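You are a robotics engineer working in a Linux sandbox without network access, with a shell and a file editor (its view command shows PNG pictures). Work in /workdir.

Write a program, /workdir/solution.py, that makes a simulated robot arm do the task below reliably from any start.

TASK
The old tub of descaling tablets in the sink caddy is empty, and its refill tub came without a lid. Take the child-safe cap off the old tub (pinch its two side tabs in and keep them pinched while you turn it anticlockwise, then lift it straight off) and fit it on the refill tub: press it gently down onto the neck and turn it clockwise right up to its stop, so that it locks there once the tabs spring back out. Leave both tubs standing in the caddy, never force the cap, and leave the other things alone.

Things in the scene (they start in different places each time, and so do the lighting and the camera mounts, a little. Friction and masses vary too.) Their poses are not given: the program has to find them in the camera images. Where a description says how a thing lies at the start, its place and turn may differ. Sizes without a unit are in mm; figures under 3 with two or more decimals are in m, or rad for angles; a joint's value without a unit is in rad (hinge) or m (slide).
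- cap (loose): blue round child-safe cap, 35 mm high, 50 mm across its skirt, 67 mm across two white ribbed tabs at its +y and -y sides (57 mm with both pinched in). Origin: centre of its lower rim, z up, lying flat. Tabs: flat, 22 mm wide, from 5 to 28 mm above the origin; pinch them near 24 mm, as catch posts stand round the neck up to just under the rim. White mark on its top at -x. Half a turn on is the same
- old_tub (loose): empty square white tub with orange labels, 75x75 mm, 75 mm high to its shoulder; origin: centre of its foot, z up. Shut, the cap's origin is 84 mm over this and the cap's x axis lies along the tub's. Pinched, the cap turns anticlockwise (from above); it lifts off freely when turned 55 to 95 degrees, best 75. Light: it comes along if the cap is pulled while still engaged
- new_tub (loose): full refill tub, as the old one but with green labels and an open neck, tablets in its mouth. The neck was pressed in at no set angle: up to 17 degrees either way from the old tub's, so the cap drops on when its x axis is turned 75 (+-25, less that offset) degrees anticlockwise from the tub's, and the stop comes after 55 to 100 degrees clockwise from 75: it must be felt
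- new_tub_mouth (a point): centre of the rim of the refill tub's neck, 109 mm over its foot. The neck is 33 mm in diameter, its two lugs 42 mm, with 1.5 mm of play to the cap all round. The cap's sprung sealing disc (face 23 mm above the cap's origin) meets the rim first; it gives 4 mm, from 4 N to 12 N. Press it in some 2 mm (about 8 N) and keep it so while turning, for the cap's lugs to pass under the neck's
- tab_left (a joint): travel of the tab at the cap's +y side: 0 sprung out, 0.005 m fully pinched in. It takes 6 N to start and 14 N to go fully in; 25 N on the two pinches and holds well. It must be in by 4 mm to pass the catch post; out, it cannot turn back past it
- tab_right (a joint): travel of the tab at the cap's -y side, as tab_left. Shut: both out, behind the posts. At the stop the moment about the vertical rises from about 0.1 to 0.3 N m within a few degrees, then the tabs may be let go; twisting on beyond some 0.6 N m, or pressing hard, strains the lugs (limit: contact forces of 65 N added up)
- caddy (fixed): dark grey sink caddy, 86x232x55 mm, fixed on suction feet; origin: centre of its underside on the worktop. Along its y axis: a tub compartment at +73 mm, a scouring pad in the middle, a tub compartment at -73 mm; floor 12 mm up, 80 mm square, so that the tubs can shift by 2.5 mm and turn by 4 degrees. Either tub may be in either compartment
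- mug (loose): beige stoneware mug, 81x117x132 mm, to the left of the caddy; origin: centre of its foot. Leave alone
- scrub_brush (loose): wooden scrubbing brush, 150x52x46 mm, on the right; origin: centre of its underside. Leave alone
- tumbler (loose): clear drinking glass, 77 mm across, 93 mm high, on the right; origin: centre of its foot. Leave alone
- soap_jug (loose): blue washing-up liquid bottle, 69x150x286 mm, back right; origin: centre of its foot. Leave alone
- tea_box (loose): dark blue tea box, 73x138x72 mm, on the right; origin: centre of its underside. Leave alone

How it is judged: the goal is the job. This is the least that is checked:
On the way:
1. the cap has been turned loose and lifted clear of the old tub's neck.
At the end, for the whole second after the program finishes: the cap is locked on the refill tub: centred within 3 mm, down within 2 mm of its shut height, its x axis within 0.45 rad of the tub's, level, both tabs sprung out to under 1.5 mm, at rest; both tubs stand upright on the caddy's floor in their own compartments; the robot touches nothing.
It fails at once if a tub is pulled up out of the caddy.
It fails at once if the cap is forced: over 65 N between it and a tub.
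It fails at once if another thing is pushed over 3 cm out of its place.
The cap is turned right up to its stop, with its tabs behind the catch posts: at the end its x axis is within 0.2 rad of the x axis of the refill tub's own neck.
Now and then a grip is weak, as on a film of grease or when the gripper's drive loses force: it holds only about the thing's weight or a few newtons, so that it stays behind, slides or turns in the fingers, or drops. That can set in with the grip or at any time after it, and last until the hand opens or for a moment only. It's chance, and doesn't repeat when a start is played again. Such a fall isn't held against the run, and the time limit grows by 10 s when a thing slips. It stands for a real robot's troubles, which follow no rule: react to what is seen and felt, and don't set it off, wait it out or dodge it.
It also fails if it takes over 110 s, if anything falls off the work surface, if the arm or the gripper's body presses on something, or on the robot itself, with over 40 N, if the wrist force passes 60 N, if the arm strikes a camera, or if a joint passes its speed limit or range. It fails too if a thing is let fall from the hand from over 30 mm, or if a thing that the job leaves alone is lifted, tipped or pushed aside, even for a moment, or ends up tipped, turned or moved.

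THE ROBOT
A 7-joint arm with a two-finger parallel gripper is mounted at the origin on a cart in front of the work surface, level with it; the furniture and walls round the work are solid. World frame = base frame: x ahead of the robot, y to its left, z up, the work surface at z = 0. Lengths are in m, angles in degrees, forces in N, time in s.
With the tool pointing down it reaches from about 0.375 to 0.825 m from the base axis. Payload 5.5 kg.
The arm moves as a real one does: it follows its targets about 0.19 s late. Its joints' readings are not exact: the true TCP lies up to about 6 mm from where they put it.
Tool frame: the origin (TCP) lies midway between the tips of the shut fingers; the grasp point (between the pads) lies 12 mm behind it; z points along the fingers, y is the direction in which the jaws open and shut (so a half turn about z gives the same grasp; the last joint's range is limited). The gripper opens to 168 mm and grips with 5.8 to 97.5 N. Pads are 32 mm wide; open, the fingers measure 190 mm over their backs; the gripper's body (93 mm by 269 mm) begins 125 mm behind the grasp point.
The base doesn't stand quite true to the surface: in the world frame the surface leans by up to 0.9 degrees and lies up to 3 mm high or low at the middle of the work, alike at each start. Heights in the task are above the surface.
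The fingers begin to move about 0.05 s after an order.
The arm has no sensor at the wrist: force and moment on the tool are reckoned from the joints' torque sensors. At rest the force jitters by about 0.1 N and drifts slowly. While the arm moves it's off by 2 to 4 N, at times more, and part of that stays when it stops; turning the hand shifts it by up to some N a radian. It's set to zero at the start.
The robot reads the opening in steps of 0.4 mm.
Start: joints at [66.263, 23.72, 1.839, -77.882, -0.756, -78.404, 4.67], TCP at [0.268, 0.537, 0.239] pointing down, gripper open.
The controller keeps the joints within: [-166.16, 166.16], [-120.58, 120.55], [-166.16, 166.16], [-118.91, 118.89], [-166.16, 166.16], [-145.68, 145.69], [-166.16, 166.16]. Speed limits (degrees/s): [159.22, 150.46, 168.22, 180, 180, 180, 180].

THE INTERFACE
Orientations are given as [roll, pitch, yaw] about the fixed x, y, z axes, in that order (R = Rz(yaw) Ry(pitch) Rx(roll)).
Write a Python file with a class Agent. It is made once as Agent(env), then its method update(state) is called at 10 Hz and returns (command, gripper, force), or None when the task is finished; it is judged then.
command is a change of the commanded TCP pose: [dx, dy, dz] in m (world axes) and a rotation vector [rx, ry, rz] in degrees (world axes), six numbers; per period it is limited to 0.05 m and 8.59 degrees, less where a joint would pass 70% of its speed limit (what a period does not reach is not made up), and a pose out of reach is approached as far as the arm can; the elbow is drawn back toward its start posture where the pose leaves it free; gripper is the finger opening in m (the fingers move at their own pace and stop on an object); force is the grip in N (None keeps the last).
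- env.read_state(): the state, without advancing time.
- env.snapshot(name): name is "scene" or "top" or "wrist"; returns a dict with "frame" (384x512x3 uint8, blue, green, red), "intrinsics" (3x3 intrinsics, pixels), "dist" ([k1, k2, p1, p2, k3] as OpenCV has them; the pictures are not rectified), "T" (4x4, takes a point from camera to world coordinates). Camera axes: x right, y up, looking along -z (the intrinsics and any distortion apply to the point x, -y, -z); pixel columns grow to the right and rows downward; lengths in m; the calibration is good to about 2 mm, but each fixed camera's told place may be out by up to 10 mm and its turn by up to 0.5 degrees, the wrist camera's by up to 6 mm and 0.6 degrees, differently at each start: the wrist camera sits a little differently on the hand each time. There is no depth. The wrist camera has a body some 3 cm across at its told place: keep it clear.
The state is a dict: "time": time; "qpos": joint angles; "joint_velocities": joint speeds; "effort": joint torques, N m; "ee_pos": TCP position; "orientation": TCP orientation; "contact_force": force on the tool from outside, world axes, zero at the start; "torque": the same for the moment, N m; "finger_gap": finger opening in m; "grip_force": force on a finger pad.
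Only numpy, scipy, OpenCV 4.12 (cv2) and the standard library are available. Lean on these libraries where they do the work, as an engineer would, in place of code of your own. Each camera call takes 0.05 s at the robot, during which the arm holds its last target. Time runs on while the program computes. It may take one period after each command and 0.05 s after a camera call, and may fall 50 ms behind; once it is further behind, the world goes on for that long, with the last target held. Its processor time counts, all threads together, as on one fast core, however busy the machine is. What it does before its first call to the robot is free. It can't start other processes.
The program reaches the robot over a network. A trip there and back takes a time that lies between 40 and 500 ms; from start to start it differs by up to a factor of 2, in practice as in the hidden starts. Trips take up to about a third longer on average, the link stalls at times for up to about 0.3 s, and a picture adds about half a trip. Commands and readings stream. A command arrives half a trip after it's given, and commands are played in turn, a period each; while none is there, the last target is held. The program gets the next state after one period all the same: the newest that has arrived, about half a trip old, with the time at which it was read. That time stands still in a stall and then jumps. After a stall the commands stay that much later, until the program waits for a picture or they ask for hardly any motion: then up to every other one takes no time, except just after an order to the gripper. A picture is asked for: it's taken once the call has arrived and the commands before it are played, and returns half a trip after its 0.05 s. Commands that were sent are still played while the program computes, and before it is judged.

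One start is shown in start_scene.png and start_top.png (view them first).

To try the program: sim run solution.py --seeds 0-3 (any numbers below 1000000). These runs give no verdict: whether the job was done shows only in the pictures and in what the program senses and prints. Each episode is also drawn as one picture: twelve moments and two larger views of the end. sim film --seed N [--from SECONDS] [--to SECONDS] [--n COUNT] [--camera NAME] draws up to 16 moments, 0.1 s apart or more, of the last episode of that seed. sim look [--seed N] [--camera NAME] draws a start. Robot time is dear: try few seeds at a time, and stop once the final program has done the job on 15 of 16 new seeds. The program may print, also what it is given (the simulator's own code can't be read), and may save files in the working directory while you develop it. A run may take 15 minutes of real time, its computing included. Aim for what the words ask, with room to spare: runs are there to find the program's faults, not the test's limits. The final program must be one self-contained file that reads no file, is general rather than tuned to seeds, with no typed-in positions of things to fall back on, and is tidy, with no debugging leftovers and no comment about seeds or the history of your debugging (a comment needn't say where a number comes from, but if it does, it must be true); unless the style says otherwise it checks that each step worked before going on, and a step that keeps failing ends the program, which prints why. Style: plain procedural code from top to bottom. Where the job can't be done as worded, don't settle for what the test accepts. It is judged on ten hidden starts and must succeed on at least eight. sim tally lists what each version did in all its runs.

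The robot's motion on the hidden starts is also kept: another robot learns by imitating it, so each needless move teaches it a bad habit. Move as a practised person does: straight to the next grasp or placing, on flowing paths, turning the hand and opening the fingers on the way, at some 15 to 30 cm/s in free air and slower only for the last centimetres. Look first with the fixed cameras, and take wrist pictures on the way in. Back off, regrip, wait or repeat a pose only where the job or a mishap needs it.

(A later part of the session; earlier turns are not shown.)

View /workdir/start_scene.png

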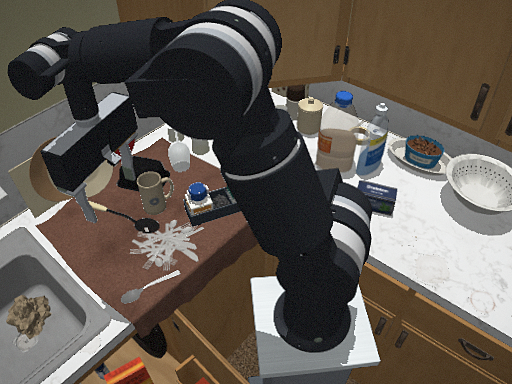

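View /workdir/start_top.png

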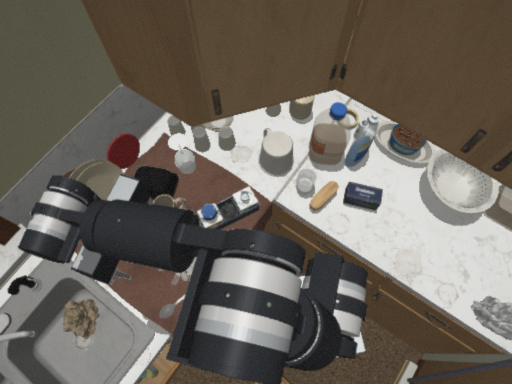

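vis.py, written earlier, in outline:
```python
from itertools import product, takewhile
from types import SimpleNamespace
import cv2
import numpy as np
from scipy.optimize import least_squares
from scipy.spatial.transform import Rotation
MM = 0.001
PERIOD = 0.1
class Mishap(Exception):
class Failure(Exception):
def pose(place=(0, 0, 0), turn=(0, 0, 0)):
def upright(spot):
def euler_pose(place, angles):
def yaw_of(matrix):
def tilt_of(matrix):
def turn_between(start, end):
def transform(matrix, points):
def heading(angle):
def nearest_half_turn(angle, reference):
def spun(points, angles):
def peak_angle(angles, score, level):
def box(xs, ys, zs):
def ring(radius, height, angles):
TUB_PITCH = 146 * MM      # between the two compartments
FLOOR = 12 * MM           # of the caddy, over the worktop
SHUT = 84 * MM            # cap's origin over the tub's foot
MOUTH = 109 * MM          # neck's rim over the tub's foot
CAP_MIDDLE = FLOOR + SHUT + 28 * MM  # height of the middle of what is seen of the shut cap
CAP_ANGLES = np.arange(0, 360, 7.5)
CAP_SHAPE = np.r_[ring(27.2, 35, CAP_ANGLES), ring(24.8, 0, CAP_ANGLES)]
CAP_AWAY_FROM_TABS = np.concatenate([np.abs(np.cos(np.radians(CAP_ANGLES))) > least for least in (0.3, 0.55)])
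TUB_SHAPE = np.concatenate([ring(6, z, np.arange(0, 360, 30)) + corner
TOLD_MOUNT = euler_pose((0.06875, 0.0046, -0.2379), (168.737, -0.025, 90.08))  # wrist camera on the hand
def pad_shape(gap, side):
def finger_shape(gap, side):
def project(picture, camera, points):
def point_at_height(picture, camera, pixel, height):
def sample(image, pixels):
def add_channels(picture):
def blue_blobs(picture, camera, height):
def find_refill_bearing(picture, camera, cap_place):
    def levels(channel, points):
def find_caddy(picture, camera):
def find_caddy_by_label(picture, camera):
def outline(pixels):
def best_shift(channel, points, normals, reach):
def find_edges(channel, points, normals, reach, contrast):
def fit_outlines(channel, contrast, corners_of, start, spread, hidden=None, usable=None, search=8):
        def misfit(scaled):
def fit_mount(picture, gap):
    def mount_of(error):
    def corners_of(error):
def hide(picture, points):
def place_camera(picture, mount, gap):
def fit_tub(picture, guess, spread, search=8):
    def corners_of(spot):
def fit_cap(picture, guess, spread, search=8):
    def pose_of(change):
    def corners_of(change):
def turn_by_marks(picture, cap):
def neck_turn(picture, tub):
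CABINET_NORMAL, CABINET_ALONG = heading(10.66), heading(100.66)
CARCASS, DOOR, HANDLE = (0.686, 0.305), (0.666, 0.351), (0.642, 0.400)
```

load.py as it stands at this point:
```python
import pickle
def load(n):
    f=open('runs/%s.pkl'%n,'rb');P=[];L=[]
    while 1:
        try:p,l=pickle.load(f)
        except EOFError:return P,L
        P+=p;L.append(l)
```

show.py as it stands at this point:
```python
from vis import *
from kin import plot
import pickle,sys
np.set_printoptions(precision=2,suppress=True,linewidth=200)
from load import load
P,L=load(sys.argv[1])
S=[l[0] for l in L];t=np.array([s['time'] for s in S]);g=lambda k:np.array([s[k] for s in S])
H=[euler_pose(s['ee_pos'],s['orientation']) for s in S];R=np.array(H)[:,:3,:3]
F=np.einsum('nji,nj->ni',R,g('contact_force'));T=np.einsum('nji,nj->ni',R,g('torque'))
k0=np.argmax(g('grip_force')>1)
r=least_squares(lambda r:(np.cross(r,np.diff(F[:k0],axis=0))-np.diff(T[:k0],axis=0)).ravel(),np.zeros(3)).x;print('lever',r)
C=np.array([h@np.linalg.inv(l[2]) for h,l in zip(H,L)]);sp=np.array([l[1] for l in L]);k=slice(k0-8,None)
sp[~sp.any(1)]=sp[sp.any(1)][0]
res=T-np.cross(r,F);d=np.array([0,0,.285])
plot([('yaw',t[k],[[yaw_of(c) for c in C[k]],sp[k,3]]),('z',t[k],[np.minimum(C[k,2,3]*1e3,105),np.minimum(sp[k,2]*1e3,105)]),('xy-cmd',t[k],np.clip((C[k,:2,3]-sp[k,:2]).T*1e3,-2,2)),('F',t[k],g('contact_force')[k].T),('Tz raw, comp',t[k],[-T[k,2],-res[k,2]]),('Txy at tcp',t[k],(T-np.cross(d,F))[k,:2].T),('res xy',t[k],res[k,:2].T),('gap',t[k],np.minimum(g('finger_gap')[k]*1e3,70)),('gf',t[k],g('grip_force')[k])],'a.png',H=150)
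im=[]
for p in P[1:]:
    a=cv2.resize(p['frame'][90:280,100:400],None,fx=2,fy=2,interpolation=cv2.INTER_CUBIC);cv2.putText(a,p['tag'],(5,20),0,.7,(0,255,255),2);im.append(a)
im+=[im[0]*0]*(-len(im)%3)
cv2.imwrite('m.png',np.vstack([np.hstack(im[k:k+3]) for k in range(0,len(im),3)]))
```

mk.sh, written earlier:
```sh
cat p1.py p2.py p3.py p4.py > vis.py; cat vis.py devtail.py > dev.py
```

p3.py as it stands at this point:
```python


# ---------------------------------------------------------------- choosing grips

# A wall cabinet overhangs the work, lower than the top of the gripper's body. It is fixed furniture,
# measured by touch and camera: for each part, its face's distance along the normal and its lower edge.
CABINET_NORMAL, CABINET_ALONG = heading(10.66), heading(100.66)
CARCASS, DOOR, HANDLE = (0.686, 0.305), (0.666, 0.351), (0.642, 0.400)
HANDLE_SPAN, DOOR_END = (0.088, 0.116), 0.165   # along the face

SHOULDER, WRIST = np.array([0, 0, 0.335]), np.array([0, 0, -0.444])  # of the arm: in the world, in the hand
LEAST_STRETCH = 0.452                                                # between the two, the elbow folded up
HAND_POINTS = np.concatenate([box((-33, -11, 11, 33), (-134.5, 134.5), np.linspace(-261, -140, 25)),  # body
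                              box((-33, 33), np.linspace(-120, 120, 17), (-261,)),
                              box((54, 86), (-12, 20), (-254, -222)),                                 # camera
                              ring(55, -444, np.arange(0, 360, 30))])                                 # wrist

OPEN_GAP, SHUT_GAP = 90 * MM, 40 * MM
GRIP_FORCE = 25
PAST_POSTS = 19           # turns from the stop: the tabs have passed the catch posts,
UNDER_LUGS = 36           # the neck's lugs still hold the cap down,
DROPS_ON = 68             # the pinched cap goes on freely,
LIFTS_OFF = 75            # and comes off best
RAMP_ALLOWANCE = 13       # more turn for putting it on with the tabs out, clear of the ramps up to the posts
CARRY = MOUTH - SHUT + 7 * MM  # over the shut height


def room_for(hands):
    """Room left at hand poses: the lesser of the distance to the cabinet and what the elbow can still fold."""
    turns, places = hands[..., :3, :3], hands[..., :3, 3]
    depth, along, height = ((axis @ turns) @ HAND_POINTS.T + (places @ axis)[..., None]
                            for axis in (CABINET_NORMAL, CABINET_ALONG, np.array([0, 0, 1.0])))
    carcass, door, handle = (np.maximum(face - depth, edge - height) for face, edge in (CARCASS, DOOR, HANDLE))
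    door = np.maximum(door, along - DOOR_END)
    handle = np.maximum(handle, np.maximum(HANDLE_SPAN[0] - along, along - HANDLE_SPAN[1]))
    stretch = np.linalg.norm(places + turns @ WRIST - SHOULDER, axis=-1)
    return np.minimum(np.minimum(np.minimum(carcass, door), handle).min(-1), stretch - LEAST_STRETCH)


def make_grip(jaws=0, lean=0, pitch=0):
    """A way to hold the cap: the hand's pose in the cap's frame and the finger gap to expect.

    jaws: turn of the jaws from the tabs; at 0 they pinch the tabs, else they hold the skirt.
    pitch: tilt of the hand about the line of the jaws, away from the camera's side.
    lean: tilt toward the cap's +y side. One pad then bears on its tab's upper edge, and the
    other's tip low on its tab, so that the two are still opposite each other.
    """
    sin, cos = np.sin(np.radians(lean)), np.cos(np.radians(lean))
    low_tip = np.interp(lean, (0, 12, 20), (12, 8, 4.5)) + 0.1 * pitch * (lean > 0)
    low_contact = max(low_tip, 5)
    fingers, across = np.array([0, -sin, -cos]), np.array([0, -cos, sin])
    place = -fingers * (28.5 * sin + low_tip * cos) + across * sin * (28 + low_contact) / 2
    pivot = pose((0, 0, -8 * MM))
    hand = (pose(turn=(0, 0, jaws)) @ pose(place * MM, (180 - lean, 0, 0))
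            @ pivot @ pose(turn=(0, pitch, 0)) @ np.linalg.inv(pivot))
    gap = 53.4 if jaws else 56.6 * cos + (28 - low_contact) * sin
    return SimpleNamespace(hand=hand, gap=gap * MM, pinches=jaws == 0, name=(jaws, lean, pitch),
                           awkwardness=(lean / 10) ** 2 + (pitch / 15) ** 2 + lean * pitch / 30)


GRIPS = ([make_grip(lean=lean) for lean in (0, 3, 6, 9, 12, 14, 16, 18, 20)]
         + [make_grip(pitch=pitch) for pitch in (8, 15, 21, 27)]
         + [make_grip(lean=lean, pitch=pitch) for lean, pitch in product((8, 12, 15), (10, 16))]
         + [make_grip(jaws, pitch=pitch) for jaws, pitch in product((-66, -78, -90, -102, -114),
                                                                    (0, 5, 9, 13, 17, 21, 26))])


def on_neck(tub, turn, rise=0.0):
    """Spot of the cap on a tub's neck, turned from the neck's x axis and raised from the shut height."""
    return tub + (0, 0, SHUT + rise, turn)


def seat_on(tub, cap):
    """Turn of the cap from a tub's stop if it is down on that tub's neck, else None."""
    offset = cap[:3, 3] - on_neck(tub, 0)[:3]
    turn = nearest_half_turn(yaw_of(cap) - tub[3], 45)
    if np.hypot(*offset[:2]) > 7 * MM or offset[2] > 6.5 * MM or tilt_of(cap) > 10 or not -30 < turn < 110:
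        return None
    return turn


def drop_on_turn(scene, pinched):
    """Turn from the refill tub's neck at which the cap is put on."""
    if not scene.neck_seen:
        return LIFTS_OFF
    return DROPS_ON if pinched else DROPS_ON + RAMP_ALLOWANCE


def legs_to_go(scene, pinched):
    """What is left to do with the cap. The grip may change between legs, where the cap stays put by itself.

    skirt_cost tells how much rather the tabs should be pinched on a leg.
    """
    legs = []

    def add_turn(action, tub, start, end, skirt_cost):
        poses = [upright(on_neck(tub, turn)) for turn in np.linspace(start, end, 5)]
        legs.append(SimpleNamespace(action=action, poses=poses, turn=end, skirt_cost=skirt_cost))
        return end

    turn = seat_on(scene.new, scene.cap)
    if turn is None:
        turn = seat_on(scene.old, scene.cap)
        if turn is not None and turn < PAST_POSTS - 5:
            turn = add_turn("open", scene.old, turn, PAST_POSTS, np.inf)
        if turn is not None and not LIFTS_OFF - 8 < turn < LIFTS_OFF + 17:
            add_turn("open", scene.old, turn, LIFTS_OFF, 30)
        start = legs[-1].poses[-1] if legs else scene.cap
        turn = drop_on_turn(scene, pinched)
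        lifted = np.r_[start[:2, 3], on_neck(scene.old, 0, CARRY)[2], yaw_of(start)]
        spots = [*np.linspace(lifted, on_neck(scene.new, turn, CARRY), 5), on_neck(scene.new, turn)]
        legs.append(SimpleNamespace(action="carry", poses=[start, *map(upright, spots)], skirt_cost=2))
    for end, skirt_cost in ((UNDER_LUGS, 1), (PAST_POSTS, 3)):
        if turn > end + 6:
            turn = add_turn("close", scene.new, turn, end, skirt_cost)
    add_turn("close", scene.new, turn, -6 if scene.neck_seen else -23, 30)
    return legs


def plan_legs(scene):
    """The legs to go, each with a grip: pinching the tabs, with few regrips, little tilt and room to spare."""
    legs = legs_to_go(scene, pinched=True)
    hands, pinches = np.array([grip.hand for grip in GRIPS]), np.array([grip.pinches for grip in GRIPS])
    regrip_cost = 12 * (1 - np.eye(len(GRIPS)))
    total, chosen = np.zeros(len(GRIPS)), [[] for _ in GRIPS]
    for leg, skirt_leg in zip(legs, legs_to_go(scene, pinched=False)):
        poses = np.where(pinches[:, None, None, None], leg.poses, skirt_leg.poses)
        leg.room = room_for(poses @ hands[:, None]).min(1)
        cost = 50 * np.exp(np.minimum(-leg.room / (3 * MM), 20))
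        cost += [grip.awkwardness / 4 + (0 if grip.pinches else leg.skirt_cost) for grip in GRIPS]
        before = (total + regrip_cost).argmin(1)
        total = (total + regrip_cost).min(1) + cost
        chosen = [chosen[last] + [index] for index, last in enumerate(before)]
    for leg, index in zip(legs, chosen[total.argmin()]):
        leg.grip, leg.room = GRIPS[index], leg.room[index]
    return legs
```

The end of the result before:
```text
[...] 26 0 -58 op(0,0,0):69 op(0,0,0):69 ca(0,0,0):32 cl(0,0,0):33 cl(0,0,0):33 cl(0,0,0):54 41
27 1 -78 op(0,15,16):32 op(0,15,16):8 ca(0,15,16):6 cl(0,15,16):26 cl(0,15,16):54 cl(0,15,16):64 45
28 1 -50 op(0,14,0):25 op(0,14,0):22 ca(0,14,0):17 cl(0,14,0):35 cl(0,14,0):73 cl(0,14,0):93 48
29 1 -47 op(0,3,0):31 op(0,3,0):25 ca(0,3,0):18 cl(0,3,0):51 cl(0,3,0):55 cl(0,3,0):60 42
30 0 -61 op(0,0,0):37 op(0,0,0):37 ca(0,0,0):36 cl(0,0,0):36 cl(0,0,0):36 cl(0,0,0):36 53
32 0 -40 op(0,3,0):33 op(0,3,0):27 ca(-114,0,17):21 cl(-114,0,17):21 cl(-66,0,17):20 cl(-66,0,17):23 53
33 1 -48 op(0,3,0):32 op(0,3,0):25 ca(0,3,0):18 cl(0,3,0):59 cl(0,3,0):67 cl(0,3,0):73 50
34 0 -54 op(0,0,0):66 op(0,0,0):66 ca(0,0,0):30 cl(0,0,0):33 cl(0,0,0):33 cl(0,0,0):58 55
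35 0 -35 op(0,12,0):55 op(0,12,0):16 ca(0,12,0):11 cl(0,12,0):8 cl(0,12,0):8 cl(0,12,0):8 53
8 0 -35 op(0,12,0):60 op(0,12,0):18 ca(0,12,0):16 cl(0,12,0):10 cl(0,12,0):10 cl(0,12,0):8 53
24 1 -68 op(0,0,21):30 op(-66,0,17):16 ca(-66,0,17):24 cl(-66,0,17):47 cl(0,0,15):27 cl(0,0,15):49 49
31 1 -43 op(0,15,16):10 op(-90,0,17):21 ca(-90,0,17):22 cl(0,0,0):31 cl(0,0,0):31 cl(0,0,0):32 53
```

```bash
cd /workdir; sed -i 's/cost = 50 \* np.exp/cost = 70 * np.exp/' p3.py; sh mk.sh; sim run dev.py --seeds 1-3; sim run dev.py --seeds 22; sim run dev.py --seeds 27; sim run dev.py --seeds 14
```

```text
seed 1: ran (49.88 s)
  peaks (forces smoothed over 0.04 s; joint_speed as a share of its limit): {'wrist_N': 35.22, 'joint_speed': 0.59}
  printed:
    log 6
    found [531.9 232.2  10.3  57.2] [408.6 310.6   9.6  53.1] 57.599416885949935 61 119
    plan open(0,20,0):20 open(0,20,0):18 carry(-114,0,9):27 close(0,0,0):57 close(0,0,0):57 close(0,0,0):59
    gap 61.0 61.1
    7.6 s: the cap does not turn easily
    plan open(0,20,0):18 carry(-114,0,9):27 close(0,0,0):57 close(0,0,0):57 close(0,0,0):59
    gap 59.9 61.1
    released -9.532245656681198 [-2.3  2.3  1.4] 67
    plan open(0,20,0):20 carry(-114,0,9):27 close(0,0,0):57 close(0,0,0):57 close(0,0,0):59
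    gap 60.6 61.1
    released 0.2532154468480883 [ 0.1  0.4 -0.3] 68
    plan carry(-114,0,9):27 close(0,0,0):57 close(0,0,0):57 close(0,0,0):59
    gap 53.8 53.4
    lineup 42 [-0.5  0.6 -0.7] [-0.7  0.9  0.6]
    refit 46 [ 0.7  1.  -0.  -0. ]
    contact 2.0884151296789444
    released -0.213210775098446 [0.2 0.7 1.8] 74
    refit 86 [ 0.   0.3 -0.2 -0. ]
    plan close(0,0,0):56 close(0,0,0):56 close(0,0,0):59
    gap 56.3 56.6
    stop -5.2 -6.3 0.16 0.27
    refit 92 [ 0.   0.6  0.  -3.9]
    end -0.18611867013339634 [0.7 0.5 0.3]
    tabs [8.  7.8 7.8]
    done: the cap is locked on the refill tub
seed 2: ran (44.12 s)
  peaks (forces smoothed over 0.04 s; joint_speed as a share of its limit): {'wrist_N': 32.29, 'joint_speed': 0.61}
  printed:
    log 5
    found [564.7 178.9   9.6  20.6] [512.2 314.6  10.1  27. ] 21.026774741124665 67 94
    plan open(0,15,16):29 open(0,15,16):4 carry(-78,0,13):26 close(0,14,0):23 close(0,14,0):20 close(0,14,0):28
    gap 59.9 59.8
    released -0.3700075097840454 [ 0.2 -1.7  2.1] 72
    plan carry(-66,0,13):26 close(0,14,0):23 close(0,14,0):20 close(0,14,0):28
    gap 53.4 53.4
    13.6 s: the cap slipped out of the fingers
    plan carry(-78,0,13):26 close(0,14,0):23 close(0,14,0):20 close(0,14,0):28
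    gap 53.8 53.4
    lineup 37 [ 0.2  0.3 -1.6] [ 0.1 -0.4  0.1]
    refit 46 [ 1.8  0.3 -0.3 -0.1]
    contact 1.7388494589259258
    released 0.3730220940291957 [0.3 0.8 2.2] 78
    refit 123 [-0.1  0.3 -0.8  0. ]
    plan close(0,14,0):21 close(0,14,0):19 close(0,14,0):26
    gap 59.9 60.0
    stop -4.2 -5.1 0.16 0.36
    refit 85 [-0.5  1.6  1.  -1.4]
    end -0.8660165935854849 [ 0.8 -1.3 -1.4]
    tabs [8.4 7.5 7.4 6.5]
    done: the cap is locked on the refill tub
seed 3: ran (39.94 s, 0.05 s of it while the program computed)
  peaks (forces smoothed over 0.04 s; joint_speed as a share of its limit): {'wrist_N': 14.39, 'joint_speed': 0.55}
  printed:
    log 4
    found [581.8 166.1   9.4  33.3] [499.2 285.   11.8  38.5] 34.39107227392031 62 94
    plan open(0,0,21):13 open(-78,0,17):18 carry(-78,0,17):25 close(0,12,0):25 close(0,12,0):25 close(0,12,0):25
    gap 56.7 56.6
    released -0.38980298461112994 [ 0.3 -2.2  1.8] 75
    plan open(-78,0,17):18 carry(-78,0,17):25 close(0,12,0):25 close(0,12,0):25 close(0,12,0):25
    gap 53.8 53.4
    lineup 40 [-0.3  1.2 -1.9] [-0.3 -0.1 -0.6]
    refit 46 [ 1.2  1.6 -0.8 -0.2]
    contact 0.8525056455348512
    released 1.704508964437963 [-0.3 -0.7  1.8] 79
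    refit 111 [-0.   0.2 -1.1 -0.1]
    plan close(0,12,0):24 close(0,12,0):24 close(0,12,0):24
    gap 59.2 59.5
    stop -6.3 -7.2 0.16 0.32
    refit 95 [ 0.1  1.3  0.3 -3.7]
    end -0.7321460249901293 [-0.8 -0.4  0.3]
    tabs [7.2 7.1 7. ]
    done: the cap is locked on the refill tub
seed 1 drawn, picture: /workdir/pics/film_19_1.png
seed 2 drawn, picture: /workdir/pics/film_19_2.png
seed 3 drawn, picture: /workdir/pics/film_19_3.png
3 run
seed 22: ran (34.06 s, 0.06 s of it while the program computed)
  peaks (forces smoothed over 0.04 s; joint_speed as a share of its limit): {'wrist_N': 11.33, 'joint_speed': 0.61}
  printed:
    log 7
    found [483.5 274.7   9.7  42.6] [582.1 164.4   7.7  29.9] 41.08271558507472 63 67
    plan open(0,6,0):19 open(0,6,0):19 carry(-78,0,17):21 close(-78,0,17):27 close(-78,0,17):13 close(0,0,21):19
    gap 57.4 58.2
    released -0.28474835737603144 [ 0.3 -2.   1.7] 69
    plan carry(-78,0,17):21 close(-78,0,17):27 close(-78,0,17):13 close(0,0,21):19
    gap 53.8 53.4
    lineup 39 [-0.1  0.4 -0.2] [-0.1 -0.   0.6]
    refit 39 [-1.5 -1.4  0.4 -0.5]
    contact 4.85270159076813
    released 2.819557534390313 [-0.3 -0.1  0. ] 79
    refit 106 [-0.2 -0.   0.1 -2.2]
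    plan close(0,0,21):16
    gap 56.7 56.6
    stop -1.1 -2.1 0.15 0.17
    stop -2.6 -2.3 0.19 0.21
    refit 80 [ 1.2  0.6  0.2 -0.2]
    end -2.048798190172093 [0.3 0.2 2.7]
    tabs [7.8 7.6 7.6]
    done: the cap is locked on the refill tub
seed 22 drawn, picture: /workdir/pics/film_20_22.png
1 run
seed 27: ran (24.71 s)
  peaks (forces smoothed over 0.04 s; joint_speed as a share of its limit): {'wrist_N': 24.68, 'joint_speed': 0.62}
  printed:
    log 8
    found [557.4 167.3   9.9  12.4] [525.9 309.4   8.2   3.8] 12.450434168550089 62 141
    plan open(0,15,16):30 open(0,15,16):7 carry(0,15,16):7 close(0,15,16):28 close(0,15,16):52 close(0,15,16):70
    gap 59.9 59.8
    lineup 70 [-0.1  0.8  0.1] [ 0.6 -0.9  0.7]
    refit 38 [ 2.3  0.3  0.1 -0.3]
    contact 4.493498042840701
    stop -5.0 -5.6 0.15 0.33
    refit 91 [-1.2 -1.5  0.9 -2.3]
    end 0.027063931584763168 [ 1.6 -0.9 -0.5]
    tabs [5.4 5.  4.9]
    done: the cap is locked on the refill tub
seed 27 drawn, picture: /workdir/pics/film_21_27.png
1 run
seed 14: ran (43.09 s)
  peaks (forces smoothed over 0.04 s; joint_speed as a share of its limit): {'wrist_N': 14.08, 'joint_speed': 0.68}
  printed:
    log 9
    found [497.2 374.1  10.8  43.1] [595.2 267.3  13.   48.1] 41.50447336409166 61 69
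    plan open(0,12,0):27 open(0,12,0):21 carry(-102,0,26):20 close(-102,0,26):25 close(-66,0,26):35 close(-66,0,26):14
    gap 58.8 59.5
    released 0.8456843016705449 [-1.3  0.5  1.4] 71
    plan carry(-102,0,26):20 close(-102,0,26):25 close(-66,0,26):35 close(-66,0,26):14
    gap 53.8 53.4
    lineup 38 [ 0.4  1.4 -1.9] [-0.4 -0.2  0.4]
    refit 27 [ 0.  -2.8 -0.1  0.6]
    contact 0.36255930403691905
    released 1.2507696802987596 [-0.7  0.5  0.2] 76
    refit 71 [-0.8 -0.1 -3.8 -3.5]
    plan close(-66,0,26):35 close(-66,0,26):12
    gap 53.8 53.4
    26.0 s: the grip on the cap gave way
    refit 90 [1.1 0.7 0.1 0.1]
    plan close(-66,0,26):34 close(-66,0,26):11
    gap 53.8 53.4
    stop -0.3 -4.6 0.34 0.76
    refit 78 [-0.6 -1.2 -0.  -0.1]
    end -2.6061645368100415 [-0.5  0.9  1.8]
    tabs [0.8 0.4 0.  0. ]
    the cap is not yet locked
    plan close(0,0,27):23
    gap 56.7 56.6
    stop -3.6 -4.0 0.18 0.25
    refit 71 [0.9 1.  0.4 0. ]
    end -2.7797498609128724 [-0.3  0.   1.8]
    tabs [8.3 7.7 7.6]
    done: the cap is locked on the refill tub
seed 14 drawn, picture: /workdir/pics/film_22_14.png
1 run
```

```bash
cd /workdir; cat > tr.py <<'E'
from vis import *
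from load import load
import sys
np.set_printoptions(precision=1,suppress=True,floatmode='fixed',sign=' ',linewidth=200)
P,L=load(sys.argv[1]);t0,t1=map(float,sys.argv[2:4])
for st,sp,G,tg,gap in L:
    if t0<=st['time']<=t1:
        H=euler_pose(st['ee_pos'],st['orientation']);c=H@np.linalg.inv(G)
        print('%5.1f cmd z%6.1f y%6.1f|z%6.1f y%6.1f'%(st['time'],sp[2]*1e3,sp[3],c[2,3]*1e3,yaw_of(c)),(c[:2,3]-sp[:2])*1e3,'F',st['contact_force'],'tw %5.2f gap %.1f gf %.1f q4 %.0f'%(-st['torque']@H[:3,2],st['finger_gap']*1e3,st['grip_force'],st['qpos'][3]))
E
python3 tr.py 6 5.2 8.6; python3 tr.py 6 11.5 15.5;  python3 show.py 6; cp m.png m1.png; echo; python3 tr.py 5 11.8 14; python3 tr.py 9 24.5 26.8; python3 tr.py 9 31.5 34.5
```

View /workdir/m1.png

```text
  5.3 cmd z  94.3 y  57.2|z 102.8 y  57.4 [-5.2  3.3] F [-0.6  3.4  2.6] tw  0.15 gap 89.9 gf 0.0 q4 -103
  5.4 cmd z  94.3 y  57.2|z  97.9 y  57.3 [-2.8  1.6] F [-0.8  2.8  2.9] tw  0.13 gap 89.9 gf 0.0 q4 -103
  5.5 cmd z  94.3 y  57.2|z  95.5 y  57.3 [-1.3  0.7] F [-1.2  2.1  3.2] tw  0.09 gap 89.9 gf 0.0 q4 -104
  5.6 cmd z  94.3 y  57.2|z  95.2 y  57.3 [-0.3  0.7] F [-1.1  2.2  3.1] tw  0.10 gap 89.9 gf 0.0 q4 -104
  5.7 cmd z  94.3 y  57.2|z  95.3 y  57.2 [ 0.3  0.7] F [-1.8  2.0  3.1] tw  0.13 gap 89.9 gf 0.0 q4 -104
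  5.8 cmd z  94.3 y  57.2|z  95.3 y  57.2 [ 0.5  0.5] F [-1.8  1.9  3.1] tw  0.13 gap 79.8 gf 0.0 q4 -104
  5.9 cmd z  94.3 y  57.2|z  95.2 y  57.2 [ 0.5  0.4] F [-1.3  2.4 -0.3] tw  0.14 gap 61.0 gf 22.5 q4 -104
  6.0 cmd z  94.3 y  57.7|z  95.2 y  57.2 [ 0.5  0.4] F [-2.0  2.7  4.2] tw  0.15 gap 61.0 gf 23.6 q4 -104
  6.1 cmd z  94.3 y  59.1|z  95.2 y  57.2 [ 0.6  0.3] F [-2.0  2.8  5.2] tw  0.14 gap 61.0 gf 23.8 q4 -104
  6.2 cmd z  94.3 y  61.3|z  95.2 y  57.2 [ 0.6  0.3] F [-2.3  3.1  6.2] tw  0.15 gap 61.0 gf 23.9 q4 -104
  6.3 cmd z  94.3 y  64.4|z  95.2 y  57.2 [ 0.6  0.3] F [-2.5  3.3  6.7] tw  0.16 gap 61.0 gf 24.0 q4 -104
  6.4 cmd z  94.3 y  68.2|z  95.1 y  57.2 [ 0.6  0.2] F [-2.6  3.3  6.8] tw  0.16 gap 61.0 gf 24.0 q4 -104
  6.5 cmd z  94.3 y  72.7|z  95.1 y  57.2 [ 0.6  0.2] F [-2.4  4.2  7.9] tw  0.17 gap 61.0 gf 24.2 q4 -104
  6.6 cmd z  94.3 y  77.7|z  95.0 y  57.2 [ 0.6  0.1] F [-2.7  5.0 10.3] tw  0.16 gap 61.0 gf 24.6 q4 -104
  6.7 cmd z  94.3 y  83.1|z  94.4 y  57.6 [ 0.7  0.0] F [-3.0  5.7 13.7] tw  0.17 gap 61.0 gf 25.0 q4 -104
  6.8 cmd z  94.4 y  88.9|z  93.3 y  58.8 [ 0.5 -0.3] F [-3.0  5.5 17.7] tw  0.12 gap 61.0 gf 26.1 q4 -105
  6.9 cmd z  94.5 y  94.7|z  93.2 y  60.7 [ 0.4 -0.4] F [-0.5  3.4 16.9] tw  0.11 gap 61.0 gf 25.9 q4 -105
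  7.0 cmd z  94.6 y 100.6|z  93.3 y  63.4 [ 0.2 -0.9] F [  0.7   1.8  18.4] tw -0.09 gap 61.0 gf 26.1 q4 -106
  7.1 cmd z  94.8 y 106.3|z  93.3 y  66.8 [ 0.2 -0.8] F [  1.1   1.0  18.3] tw -0.27 gap 61.4 gf 26.3 q4 -108
  7.2 cmd z  94.9 y 111.7|z  93.5 y  71.0 [ 0.4 -0.6] F [-1.4  1.3 24.6] tw -0.44 gap 61.0 gf 31.2 q4 -109
  7.3 cmd z  95.0 y 116.8|z  93.8 y  75.7 [ 0.8 -0.9] F [ 1.0 -2.1 18.0] tw -0.85 gap 61.0 gf 32.5 q4 -111
  7.4 cmd z  95.1 y 121.2|z  93.8 y  80.9 [ 0.7 -1.9] F [-3.6 -1.0 27.2] tw -0.75 gap 61.4 gf 30.4 q4 -112
  7.5 cmd z  95.2 y 125.1|z  94.0 y  86.6 [ 0.7  0.8] F [-4.1  7.4 17.3] tw -0.76 gap 61.7 gf 29.9 q4 -114
  7.6 cmd z  95.2 y 125.1|z  94.0 y  92.3 [ 0.2  0.0] F [ 0.2 -3.8 23.9] tw -1.23 gap 62.1 gf 30.7 q4 -115
  7.7 cmd z  95.2 y 125.1|z  94.0 y  97.9 [ 0.3 -1.3] F [ 2.4 -2.7 20.6] tw -1.16 gap 62.1 gf 30.0 q4 -116
  7.8 cmd z  95.2 y 125.1|z  94.1 y 103.6 [ 0.4 -1.7] F [ 6.0 -5.6 20.3] tw -1.60 gap 61.7 gf 30.3 q4 -116
  7.9 cmd z  95.2 y 125.1|z  94.2 y 109.0 [ 0.7 -2.0] F [ 6.6 -1.0 13.6] tw -1.40 gap 61.7 gf 28.7 q4 -117
  8.0 cmd z  95.2 y 125.1|z  94.2 y 114.1 [ 1.4 -2.0] F [ 4.9 -4.4 13.0] tw -1.10 gap 61.0 gf 28.2 q4 -117
  8.1 cmd z  95.2 y 125.1|z  93.9 y 118.7 [ 2.1 -2.0] F [ 9.4 -6.7 22.6] tw -1.17 gap 60.3 gf 30.7 q4 -117
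  8.2 cmd z  95.2 y 125.1|z  92.8 y 122.3 [ 0.6 -3.3] F [ 2.3  3.7  2.6] tw -0.33 gap 70.8 gf 0.0 q4 -116
  8.3 cmd z  95.2 y 125.1|z  91.9 y 123.9 [-0.8 -3.7] F [ 1.9  3.7  2.2] tw -0.30 gap 86.6 gf 0.0 q4 -116
  8.4 cmd z  95.2 y 125.1|z  92.4 y 124.7 [-1.8 -1.8] F [ 1.7  2.8  2.2] tw -0.27 gap 89.5 gf 0.0 q4 -116
  8.5 cmd z  95.2 y 125.1|z  94.8 y 125.0 [-2.8 -1.1] F [ 1.5  3.3  0.3] tw -0.20 gap 89.9 gf 0.0 q4 -116
  8.6 cmd z  95.2 y 125.1|z 102.2 y 125.0 [-4.1 -2.4] F [ 1.2  3.1 -0.3] tw -0.18 gap 89.9 gf 0.0 q4 -115
 11.5 cmd z  95.6 y  71.8|z  96.1 y  72.0 [-0.2  0.5] F [ 0.5  0.9  1.0] tw -0.02 gap 89.9 gf 0.0 q4 -109
 11.6 cmd z  95.6 y  71.8|z  96.3 y  71.9 [ 0.0  0.4] F [ 0.5  1.0  0.6] tw  0.01 gap 79.8 gf 0.0 q4 -109
 11.7 cmd z  95.6 y  71.8|z  96.6 y  71.9 [ 0.3  0.3] F [-1.8  1.1  8.3] tw -0.03 gap 59.9 gf 30.9 q4 -109
 11.8 cmd z  95.6 y  72.4|z  96.7 y  71.9 [ 0.5  0.3] F [-1.0  1.1  1.9] tw -0.04 gap 59.9 gf 23.9 q4 -109
 11.9 cmd z  95.6 y  73.9|z  96.7 y  71.9 [ 0.5  0.3] F [-0.9  1.3  1.9] tw -0.04 gap 59.9 gf 23.9 q4 -109
 12.0 cmd z  95.6 y  76.4|z  96.7 y  71.9 [ 0.5  0.3] F [-0.8  1.4  2.0] tw -0.05 gap 59.9 gf 23.9 q4 -109
 12.1 cmd z  95.6 y  79.7|z  96.6 y  71.9 [ 0.5  0.2] F [-1.3  2.0  4.6] tw -0.05 gap 59.9 gf 24.3 q4 -109
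 12.2 cmd z  95.6 y  83.8|z  96.6 y  71.9 [ 0.6  0.2] F [-2.5  1.7  6.7] tw -0.05 gap 59.9 gf 24.7 q4 -109
 12.3 cmd z  95.6 y  88.6|z  96.6 y  71.9 [ 0.6  0.2] F [-2.8  1.7  7.4] tw -0.05 gap 59.9 gf 24.8 q4 -109
 12.4 cmd z  95.6 y  93.8|z  96.8 y  72.0 [ 0.7 -0.2] F [-0.7  3.3  3.4] tw -0.07 gap 59.9 gf 24.1 q4 -109
 12.5 cmd z  95.8 y  99.2|z  96.4 y  72.5 [ 1.2 -0.3] F [-4.9  3.2 17.5] tw -0.10 gap 59.9 gf 26.3 q4 -109
 12.6 cmd z  95.8 y 104.8|z  96.2 y  73.6 [ 1.6 -0.6] F [-2.2  5.0  8.9] tw -0.19 gap 59.9 gf 24.5 q4 -109
 12.7 cmd z  95.8 y 110.3|z  96.5 y  75.7 [ 1.9 -0.6] F [-4.0  5.1 12.6] tw -0.20 gap 59.9 gf 25.3 q4 -109
 12.8 cmd z  95.8 y 115.5|z  96.5 y  78.7 [ 1.8 -0.4] F [-3.1  5.2 11.0] tw -0.14 gap 59.9 gf 24.6 q4 -110
 12.9 cmd z  95.8 y 120.2|z  96.4 y  82.5 [ 1.6 -0.2] F [-1.1  4.9 10.9] tw -0.10 gap 59.9 gf 24.5 q4 -111
 13.0 cmd z  95.8 y 124.3|z  96.3 y  86.9 [ 1.3  0.0] F [-1.6  4.0 12.0] tw -0.18 gap 59.9 gf 25.1 q4 -112
 13.1 cmd z  95.8 y 127.7|z  95.8 y  91.8 [ 0.4  0.2] F [-2.6  6.5 11.2] tw -0.13 gap 59.9 gf 25.1 q4 -114
 13.2 cmd z  95.8 y 130.2|z  95.9 y  97.1 [ 0.3  0.5] F [-2.3  6.4 11.9] tw -0.12 gap 59.9 gf 24.8 q4 -114
 13.3 cmd z  95.8 y 131.7|z  96.0 y 102.5 [ 0.3  0.6] F [-1.1  8.6 12.0] tw -0.26 gap 59.9 gf 24.6 q4 -115
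 13.4 cmd z  95.8 y 132.2|z  96.1 y 107.9 [ 0.4  0.6] F [-0.7  8.5 12.7] tw -0.40 gap 59.9 gf 24.7 q4 -115
 13.5 cmd z  95.8 y 132.2|z  96.4 y 113.1 [ 1.1  0.7] F [-2.8  7.9 13.4] tw -0.53 gap 59.9 gf 25.4 q4 -116
 13.6 cmd z  95.8 y 132.2|z  96.4 y 117.8 [ 2.0  0.6] F [-6.3  9.3 21.2] tw -0.57 gap 59.9 gf 27.8 q4 -116
 13.7 cmd z  95.8 y 132.2|z  96.1 y 122.1 [ 1.8  0.4] F [-5.7 10.9 27.8] tw -0.82 gap 59.9 gf 28.8 q4 -115
 13.8 cmd z  95.8 y 132.2|z  96.4 y 125.6 [ 2.1  0.1] F [-8.3 10.3 31.9] tw -1.08 gap 59.6 gf 32.0 q4 -115
 13.9 cmd z  95.8 y 132.2|z  96.9 y 128.4 [ 2.4 -0.1] F [-6.9 10.1 22.5] tw -0.72 gap 59.6 gf 28.1 q4 -115
 14.0 cmd z  95.8 y 132.2|z  97.4 y 130.3 [ 2.4 -0.2] F [-4.6 11.3 17.5] tw -0.84 gap 59.9 gf 28.6 q4 -114
 14.1 cmd z  95.8 y 132.2|z  97.9 y 131.4 [ 2.2 -0.2] F [-1.2  7.1 11.3] tw -0.60 gap 59.6 gf 28.0 q4 -114
 14.2 cmd z  95.8 y 132.2|z  97.9 y 132.0 [ 1.9  1.0] F [-1.5  4.5 14.9] tw -0.62 gap 59.6 gf 29.6 q4 -114
 14.3 cmd z  95.8 y 132.2|z  97.5 y 132.1 [ 1.3  0.0] F [-8.0  3.7 21.0] tw -0.56 gap 62.5 gf 14.8 q4 -114
 14.4 cmd z  95.8 y 132.2|z  97.2 y 132.1 [ 0.8 -0.9] F [-7.6  1.9 17.4] tw -0.39 gap 65.3 gf 10.2 q4 -114
 14.5 cmd z  95.8 y 132.2|z  97.0 y 132.2 [ 1.0 -1.3] F [ 0.6  0.8  7.9] tw -0.33 gap 68.2 gf 4.2 q4 -114
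 15.4 cmd z  95.8 y 132.2|z  96.3 y 132.2 [ 0.1  0.4] F [ 1.0  4.5  0.0] tw -0.23 gap 89.9 gf 0.0 q4 -113
 15.5 cmd z  95.8 y 132.2|z  96.3 y 132.2 [ 0.1  0.3] F [ 1.1  4.4  0.0] tw -0.22 gap 89.9 gf 0.0 q4 -113
lever [0.08 0.02 0.03]

 11.8 cmd z  96.8 y  95.3|z  97.1 y  95.9 [ 0.2  1.2] F [ 0.2 -1.6  1.0] tw -0.04 gap 89.9 gf 0.0 q4 -102
 11.9 cmd z  96.8 y  95.3|z  97.1 y  95.5 [-0.1  0.1] F [ 0.0 -1.8  1.2] tw -0.02 gap 89.9 gf 0.0 q4 -102
 12.0 cmd z  96.8 y  95.3|z  96.7 y  95.4 [-0.1  0.4] F [ 0.6 -2.0  1.0] tw -0.01 gap 89.5 gf 0.0 q4 -102
 12.1 cmd z  96.8 y  95.3|z  96.3 y  95.3 [ 0.3  1.0] F [ 0.3 -2.0  0.2] tw -0.03 gap 74.7 gf 0.0 q4 -102
 12.2 cmd z  96.8 y  95.3|z  97.0 y  95.3 [ 1.1  0.9] F [ 0.5 -2.3 -0.5] tw -0.05 gap 54.1 gf 22.7 q4 -102
 12.3 cmd z  97.6 y  95.3|z  97.8 y  95.3 [ 1.4  0.6] F [ 0.6 -1.5 -0.7] tw -0.04 gap 53.4 gf 25.0 q4 -102
 12.4 cmd z  99.8 y  95.3|z  97.7 y  95.3 [ 0.7  0.5] F [ 1.0 -1.4 -0.6] tw -0.01 gap 53.4 gf 25.0 q4 -102
 12.5 cmd z 103.4 y  95.3|z  97.5 y  95.3 [ 0.1  0.2] F [ 1.1 -2.0  0.0] tw  0.01 gap 54.9 gf 1.9 q4 -102
 12.6 cmd z 107.8 y  95.3|z  97.4 y  95.3 [-0.3  0.1] F [ 1.0 -2.1  0.1] tw  0.00 gap 54.9 gf 1.6 q4 -102
 12.7 cmd z 112.8 y  95.3|z  97.2 y  95.3 [-0.6  0.0] F [ 1.2 -2.2  0.2] tw  0.02 gap 54.9 gf 1.6 q4 -102
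 12.8 cmd z 117.7 y  95.3|z  97.1 y  95.3 [-0.8 -0.0] F [ 1.1 -2.3  0.4] tw -0.00 gap 54.9 gf 1.6 q4 -102
 12.9 cmd z 122.2 y  95.3|z  97.2 y  95.3 [-0.9 -0.1] F [ 0.8 -2.5  0.1] tw -0.01 gap 54.9 gf 1.6 q4 -102
 13.0 cmd z 125.7 y  95.3|z  98.1 y  95.3 [-0.4  0.1] F [ 0.5 -2.1 -0.8] tw -0.03 gap 54.9 gf 1.6 q4 -102
 13.1 cmd z 128.0 y  95.5|z  99.9 y  95.2 [ 1.4 -1.8] F [-0.0 -2.2 -1.0] tw -0.09 gap 54.9 gf 1.6 q4 -102
 13.2 cmd z 128.6 y  96.0|z 102.3 y  95.2 [ 2.1 -8.1] F [-0.4 -2.7 -1.4] tw -0.09 gap 54.9 gf 1.6 q4 -102
 13.3 cmd z 128.5 y  96.8|z 106.6 y  95.2 [  5.4 -17.3] F [-0.2 -2.6 -1.3] tw -0.09 gap 54.9 gf 1.6 q4 -102
 13.4 cmd z 128.2 y  97.9|z 112.2 y  95.3 [ 11.0 -28.9] F [-0.9 -3.3 -1.2] tw -0.19 gap 54.9 gf 1.6 q4 -102
 13.5 cmd z 128.0 y  99.3|z 117.4 y  95.3 [ 16.9 -43.1] F [-1.3 -2.5 -0.8] tw -0.19 gap 54.5 gf 1.6 q4 -101
 13.6 cmd z 128.0 y  99.3|z 122.0 y  95.3 [ 17.1 -43.0] F [-0.9 -2.5  2.5] tw -0.09 gap 45.1 gf 2.1 q4 -101
 13.7 cmd z 128.0 y  99.3|z 125.5 y  95.3 [ 17.0 -42.7] F [ 0.2 -2.2 -1.7] tw -0.09 gap 40.8 gf 0.0 q4 -101
 13.8 cmd z 128.0 y  99.3|z 127.7 y  95.4 [ 16.2 -41.3] F [ 1.1 -2.6 -1.9] tw -0.04 gap 40.1 gf 0.0 q4 -101
 13.9 cmd z 128.0 y  99.3|z 128.9 y  95.7 [ 15.5 -38.2] F [ 1.5 -4.1 -1.6] tw -0.03 gap 40.1 gf 0.0 q4 -101
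 24.6 cmd z  95.3 y  84.7|z  96.5 y  92.8 [-1.2  0.0] F [ 1.0  0.8 -0.1] tw -0.11 gap 89.9 gf 0.0 q4 -101
 24.7 cmd z  95.3 y  84.7|z  97.0 y  97.7 [-2.0 -0.0] F [ 1.4  0.3 -0.3] tw -0.12 gap 89.9 gf 0.0 q4 -103
 24.8 cmd z  95.5 y  86.0|z  98.8 y  66.8 [-0.8 -0.5] F [ 1.1  1.1 -0.8] tw -0.12 gap 89.9 gf 0.0 q4 -105
 24.9 cmd z  95.5 y  86.0|z  98.6 y  72.4 [-1.1 -0.6] F [ 1.0  1.0  0.4] tw -0.16 gap 89.9 gf 0.0 q4 -107
 25.0 cmd z  95.5 y  86.0|z  98.3 y  77.4 [-1.0 -0.7] F [ 0.8  1.4 -0.3] tw -0.12 gap 89.9 gf 0.0 q4 -109
 25.1 cmd z  95.5 y  86.0|z  97.9 y  81.3 [-0.5 -0.9] F [ 0.5  2.2 -0.1] tw -0.15 gap 89.9 gf 0.0 q4 -110
 25.2 cmd z  95.5 y  86.0|z  97.8 y  83.8 [ 0.3 -1.5] F [-0.1  2.1  0.0] tw -0.11 gap 89.9 gf 0.0 q4 -111
 25.3 cmd z  95.5 y  86.0|z  97.6 y  85.1 [ 1.0 -2.1] F [-0.6  1.9 -0.0] tw -0.07 gap 89.9 gf 0.0 q4 -111
 25.4 cmd z  95.5 y  86.0|z  97.3 y  85.6 [ 1.0 -1.8] F [-0.9  1.8 -0.3] tw -0.02 gap 89.9 gf 0.0 q4 -111
 25.5 cmd z  95.5 y  86.0|z  97.2 y  85.8 [ 0.7 -1.1] F [-0.9  1.6 -0.8] tw  0.02 gap 89.2 gf 0.0 q4 -111
 25.6 cmd z  95.5 y  86.0|z  97.0 y  85.9 [ 0.3 -0.5] F [-0.8  1.1 -1.0] tw  0.03 gap 73.3 gf 0.0 q4 -111
 25.7 cmd z  95.5 y  86.0|z  96.7 y  86.0 [-0.4  0.7] F [ 0.5 -2.3  0.8] tw  0.15 gap 53.8 gf 25.3 q4 -111
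 25.8 cmd z  95.5 y  85.4|z  96.3 y  86.1 [-0.7  1.2] F [-0.8 -1.9  7.8] tw  0.04 gap 53.8 gf 25.0 q4 -111
 25.9 cmd z  95.4 y  83.9|z  95.9 y  86.1 [-0.9  1.0] F [-0.4 -0.1 -2.5] tw  0.04 gap 54.1 gf 14.2 q4 -111
 26.0 cmd z  95.4 y  83.9|z  95.4 y  86.1 [-1.2  0.9] F [-0.5  0.8 -0.0] tw -0.00 gap 54.5 gf 7.7 q4 -111
 26.1 cmd z  95.4 y  83.9|z  95.4 y  86.1 [-0.8  0.9] F [-1.9  1.9 -1.2] tw  0.03 gap 54.5 gf 7.6 q4 -111
 26.2 cmd z  95.4 y  83.9|z  95.7 y  86.0 [-0.2  1.0] F [-2.1  2.5 -1.1] tw  0.03 gap 54.5 gf 7.6 q4 -111
 26.3 cmd z  95.4 y  83.9|z  96.1 y  85.9 [ 0.3  1.0] F [-1.7  3.1 -1.5] tw  0.04 gap 54.5 gf 7.6 q4 -111
 26.4 cmd z  95.4 y  83.9|z  96.4 y  85.0 [ 0.7  1.2] F [-1.3  2.1 -1.6] tw  0.06 gap 55.2 gf 0.4 q4 -111
 26.5 cmd z  95.4 y  83.9|z  96.4 y  84.3 [ 0.9  0.5] F [-0.7  0.6 -1.0] tw  0.07 gap 71.1 gf 0.0 q4 -111
 26.6 cmd z  95.4 y  83.9|z  95.6 y  84.1 [-0.0  0.9] F [ 0.2  0.7 -0.8] tw -0.02 gap 87.0 gf 0.0 q4 -111
 26.7 cmd z  95.4 y  83.9|z  95.3 y  84.0 [-1.1  1.1] F [ 1.3  1.0 -0.4] tw -0.09 gap 89.5 gf 0.0 q4 -111
 26.8 cmd z  95.4 y  83.9|z  96.9 y  83.9 [-3.1 -0.9] F [ 0.8  1.2 -2.9] tw -0.05 gap 89.9 gf 0.0 q4 -111
 31.5 cmd z  95.6 y  45.8|z  96.4 y  48.4 [-0.0  0.9] F [ 2.5 -2.7 -0.5] tw  0.13 gap 53.8 gf 25.0 q4 -98
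 31.6 cmd z  95.6 y  45.4|z  96.2 y  47.9 [ 0.2  0.7] F [ 1.6 -1.1 -0.3] tw  0.12 gap 53.8 gf 25.0 q4 -98
 31.7 cmd z  95.5 y  45.0|z  95.8 y  47.5 [ 0.2  0.4] F [ 1.4 -0.7  2.1] tw  0.11 gap 53.8 gf 25.0 q4 -98
 31.8 cmd z  95.4 y  44.6|z  95.6 y  47.0 [ 0.1 -0.2] F [ 1.2 -2.6  0.4] tw -0.03 gap 53.8 gf 25.0 q4 -98
 31.9 cmd z  95.4 y  44.2|z  95.6 y  46.6 [-0.1 -0.5] F [ 1.5 -1.9 -0.7] tw  0.01 gap 53.8 gf 25.0 q4 -98
 32.0 cmd z  95.3 y  43.8|z  95.7 y  46.2 [-0.2 -0.4] F [ 1.5 -2.3 -1.6] tw  0.05 gap 53.8 gf 25.0 q4 -97
 32.1 cmd z  95.2 y  43.4|z  95.8 y  45.8 [-0.2 -0.3] F [ 1.0 -2.8 -2.0] tw  0.12 gap 53.8 gf 25.0 q4 -97
 32.2 cmd z  95.1 y  43.0|z  95.8 y  45.4 [-0.1 -0.2] F [ 0.7 -3.7 -1.7] tw  0.15 gap 53.8 gf 25.0 q4 -97
 32.3 cmd z  95.1 y  42.6|z  95.9 y  45.0 [-0.1 -0.3] F [ 0.7 -4.0 -1.3] tw  0.17 gap 53.8 gf 25.0 q4 -97
 32.4 cmd z  95.0 y  42.2|z  95.8 y  44.6 [-0.0 -0.4] F [ 0.4 -4.2 -0.8] tw  0.20 gap 53.8 gf 25.0 q4 -97
 32.5 cmd z  94.9 y  41.8|z  95.8 y  44.2 [ 0.0 -0.5] F [ 0.1 -4.2 -0.6] tw  0.25 gap 53.8 gf 25.0 q4 -97
 32.6 cmd z  94.9 y  41.4|z  95.9 y  43.8 [ 0.1 -0.6] F [-0.2 -4.4  0.2] tw  0.26 gap 53.8 gf 25.0 q4 -97
 32.7 cmd z  94.8 y  41.0|z  95.8 y  43.4 [ 0.1 -0.7] F [ 0.1 -4.8  0.7] tw  0.26 gap 53.8 gf 25.0 q4 -97
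 32.8 cmd z  94.7 y  40.7|z  95.8 y  43.0 [ 0.1 -0.8] F [-0.1 -5.3  1.1] tw  0.28 gap 53.8 gf 25.0 q4 -97
 32.9 cmd z  94.7 y  40.7|z  95.9 y  42.6 [ 0.2 -0.9] F [-0.1 -5.7  1.6] tw  0.31 gap 53.8 gf 25.0 q4 -97
 33.0 cmd z  94.7 y  40.7|z  95.8 y  42.2 [ 0.2 -1.0] F [-0.1 -5.9  1.8] tw  0.37 gap 53.8 gf 25.0 q4 -96
 33.1 cmd z  94.7 y  40.7|z  95.8 y  41.8 [ 0.3 -1.0] F [-0.2 -6.4  1.8] tw  0.45 gap 53.8 gf 25.0 q4 -96
 33.2 cmd z  94.7 y  40.7|z  95.8 y  41.4 [ 0.3 -1.1] F [-0.1 -6.3  1.8] tw  0.54 gap 53.8 gf 25.0 q4 -96
 33.3 cmd z  94.7 y  40.7|z  95.8 y  41.1 [ 0.4 -1.2] F [-0.6 -6.7  3.2] tw  0.64 gap 53.8 gf 25.0 q4 -96
 33.4 cmd z  94.7 y  40.7|z  95.7 y  40.9 [ 0.5 -1.2] F [-1.3 -7.3  3.6] tw  0.67 gap 53.8 gf 25.0 q4 -96
 33.5 cmd z  94.7 y  40.7|z  95.9 y  40.8 [ 0.6 -1.0] F [-2.4 -8.6  0.3] tw  0.73 gap 53.8 gf 25.0 q4 -96
 33.6 cmd z  94.7 y  40.7|z  96.2 y  40.8 [ 0.8 -0.5] F [ -3.7 -10.5  -3.3] tw  0.75 gap 53.8 gf 25.0 q4 -96
 33.7 cmd z  94.7 y  40.7|z  96.5 y  40.7 [ 1.1 -0.1] F [ -4.5 -11.0  -4.1] tw  0.78 gap 53.8 gf 25.0 q4 -96
 33.8 cmd z  94.7 y  40.7|z  96.5 y  40.7 [ 1.1 -0.1] F [ -4.7 -10.8  -3.4] tw  0.79 gap 53.8 gf 25.0 q4 -96
 33.9 cmd z  94.7 y  40.7|z  96.6 y  40.7 [ 1.3  0.2] F [ 2.4 -0.7 -4.6] tw  0.14 gap 54.5 gf 1.7 q4 -96
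 34.0 cmd z  94.7 y  40.7|z  96.9 y  40.7 [ 1.5  1.9] F [ 0.6 -1.0 -2.2] tw  0.09 gap 61.0 gf 0.8 q4 -96
 34.1 cmd z  94.7 y  40.7|z  96.7 y  40.7 [ 1.2  1.8] F [ 0.5 -0.4 -1.0] tw  0.05 gap 61.7 gf 0.4 q4 -96
 34.2 cmd z  94.7 y  40.7|z  96.1 y  40.7 [ 0.4  1.0] F [ 0.6  1.0 -1.1] tw -0.01 gap 61.7 gf 0.0 q4 -97
 34.3 cmd z  94.7 y  40.7|z  95.7 y  40.7 [ 0.1  0.6] F [ 0.6  1.3 -0.7] tw -0.01 gap 62.5 gf 0.0 q4 -97
 34.4 cmd z  94.7 y  40.7|z  95.5 y  40.7 [ 0.2  0.5] F [ 0.9  1.3 -0.6] tw -0.05 gap 78.7 gf 0.0 q4 -97
```

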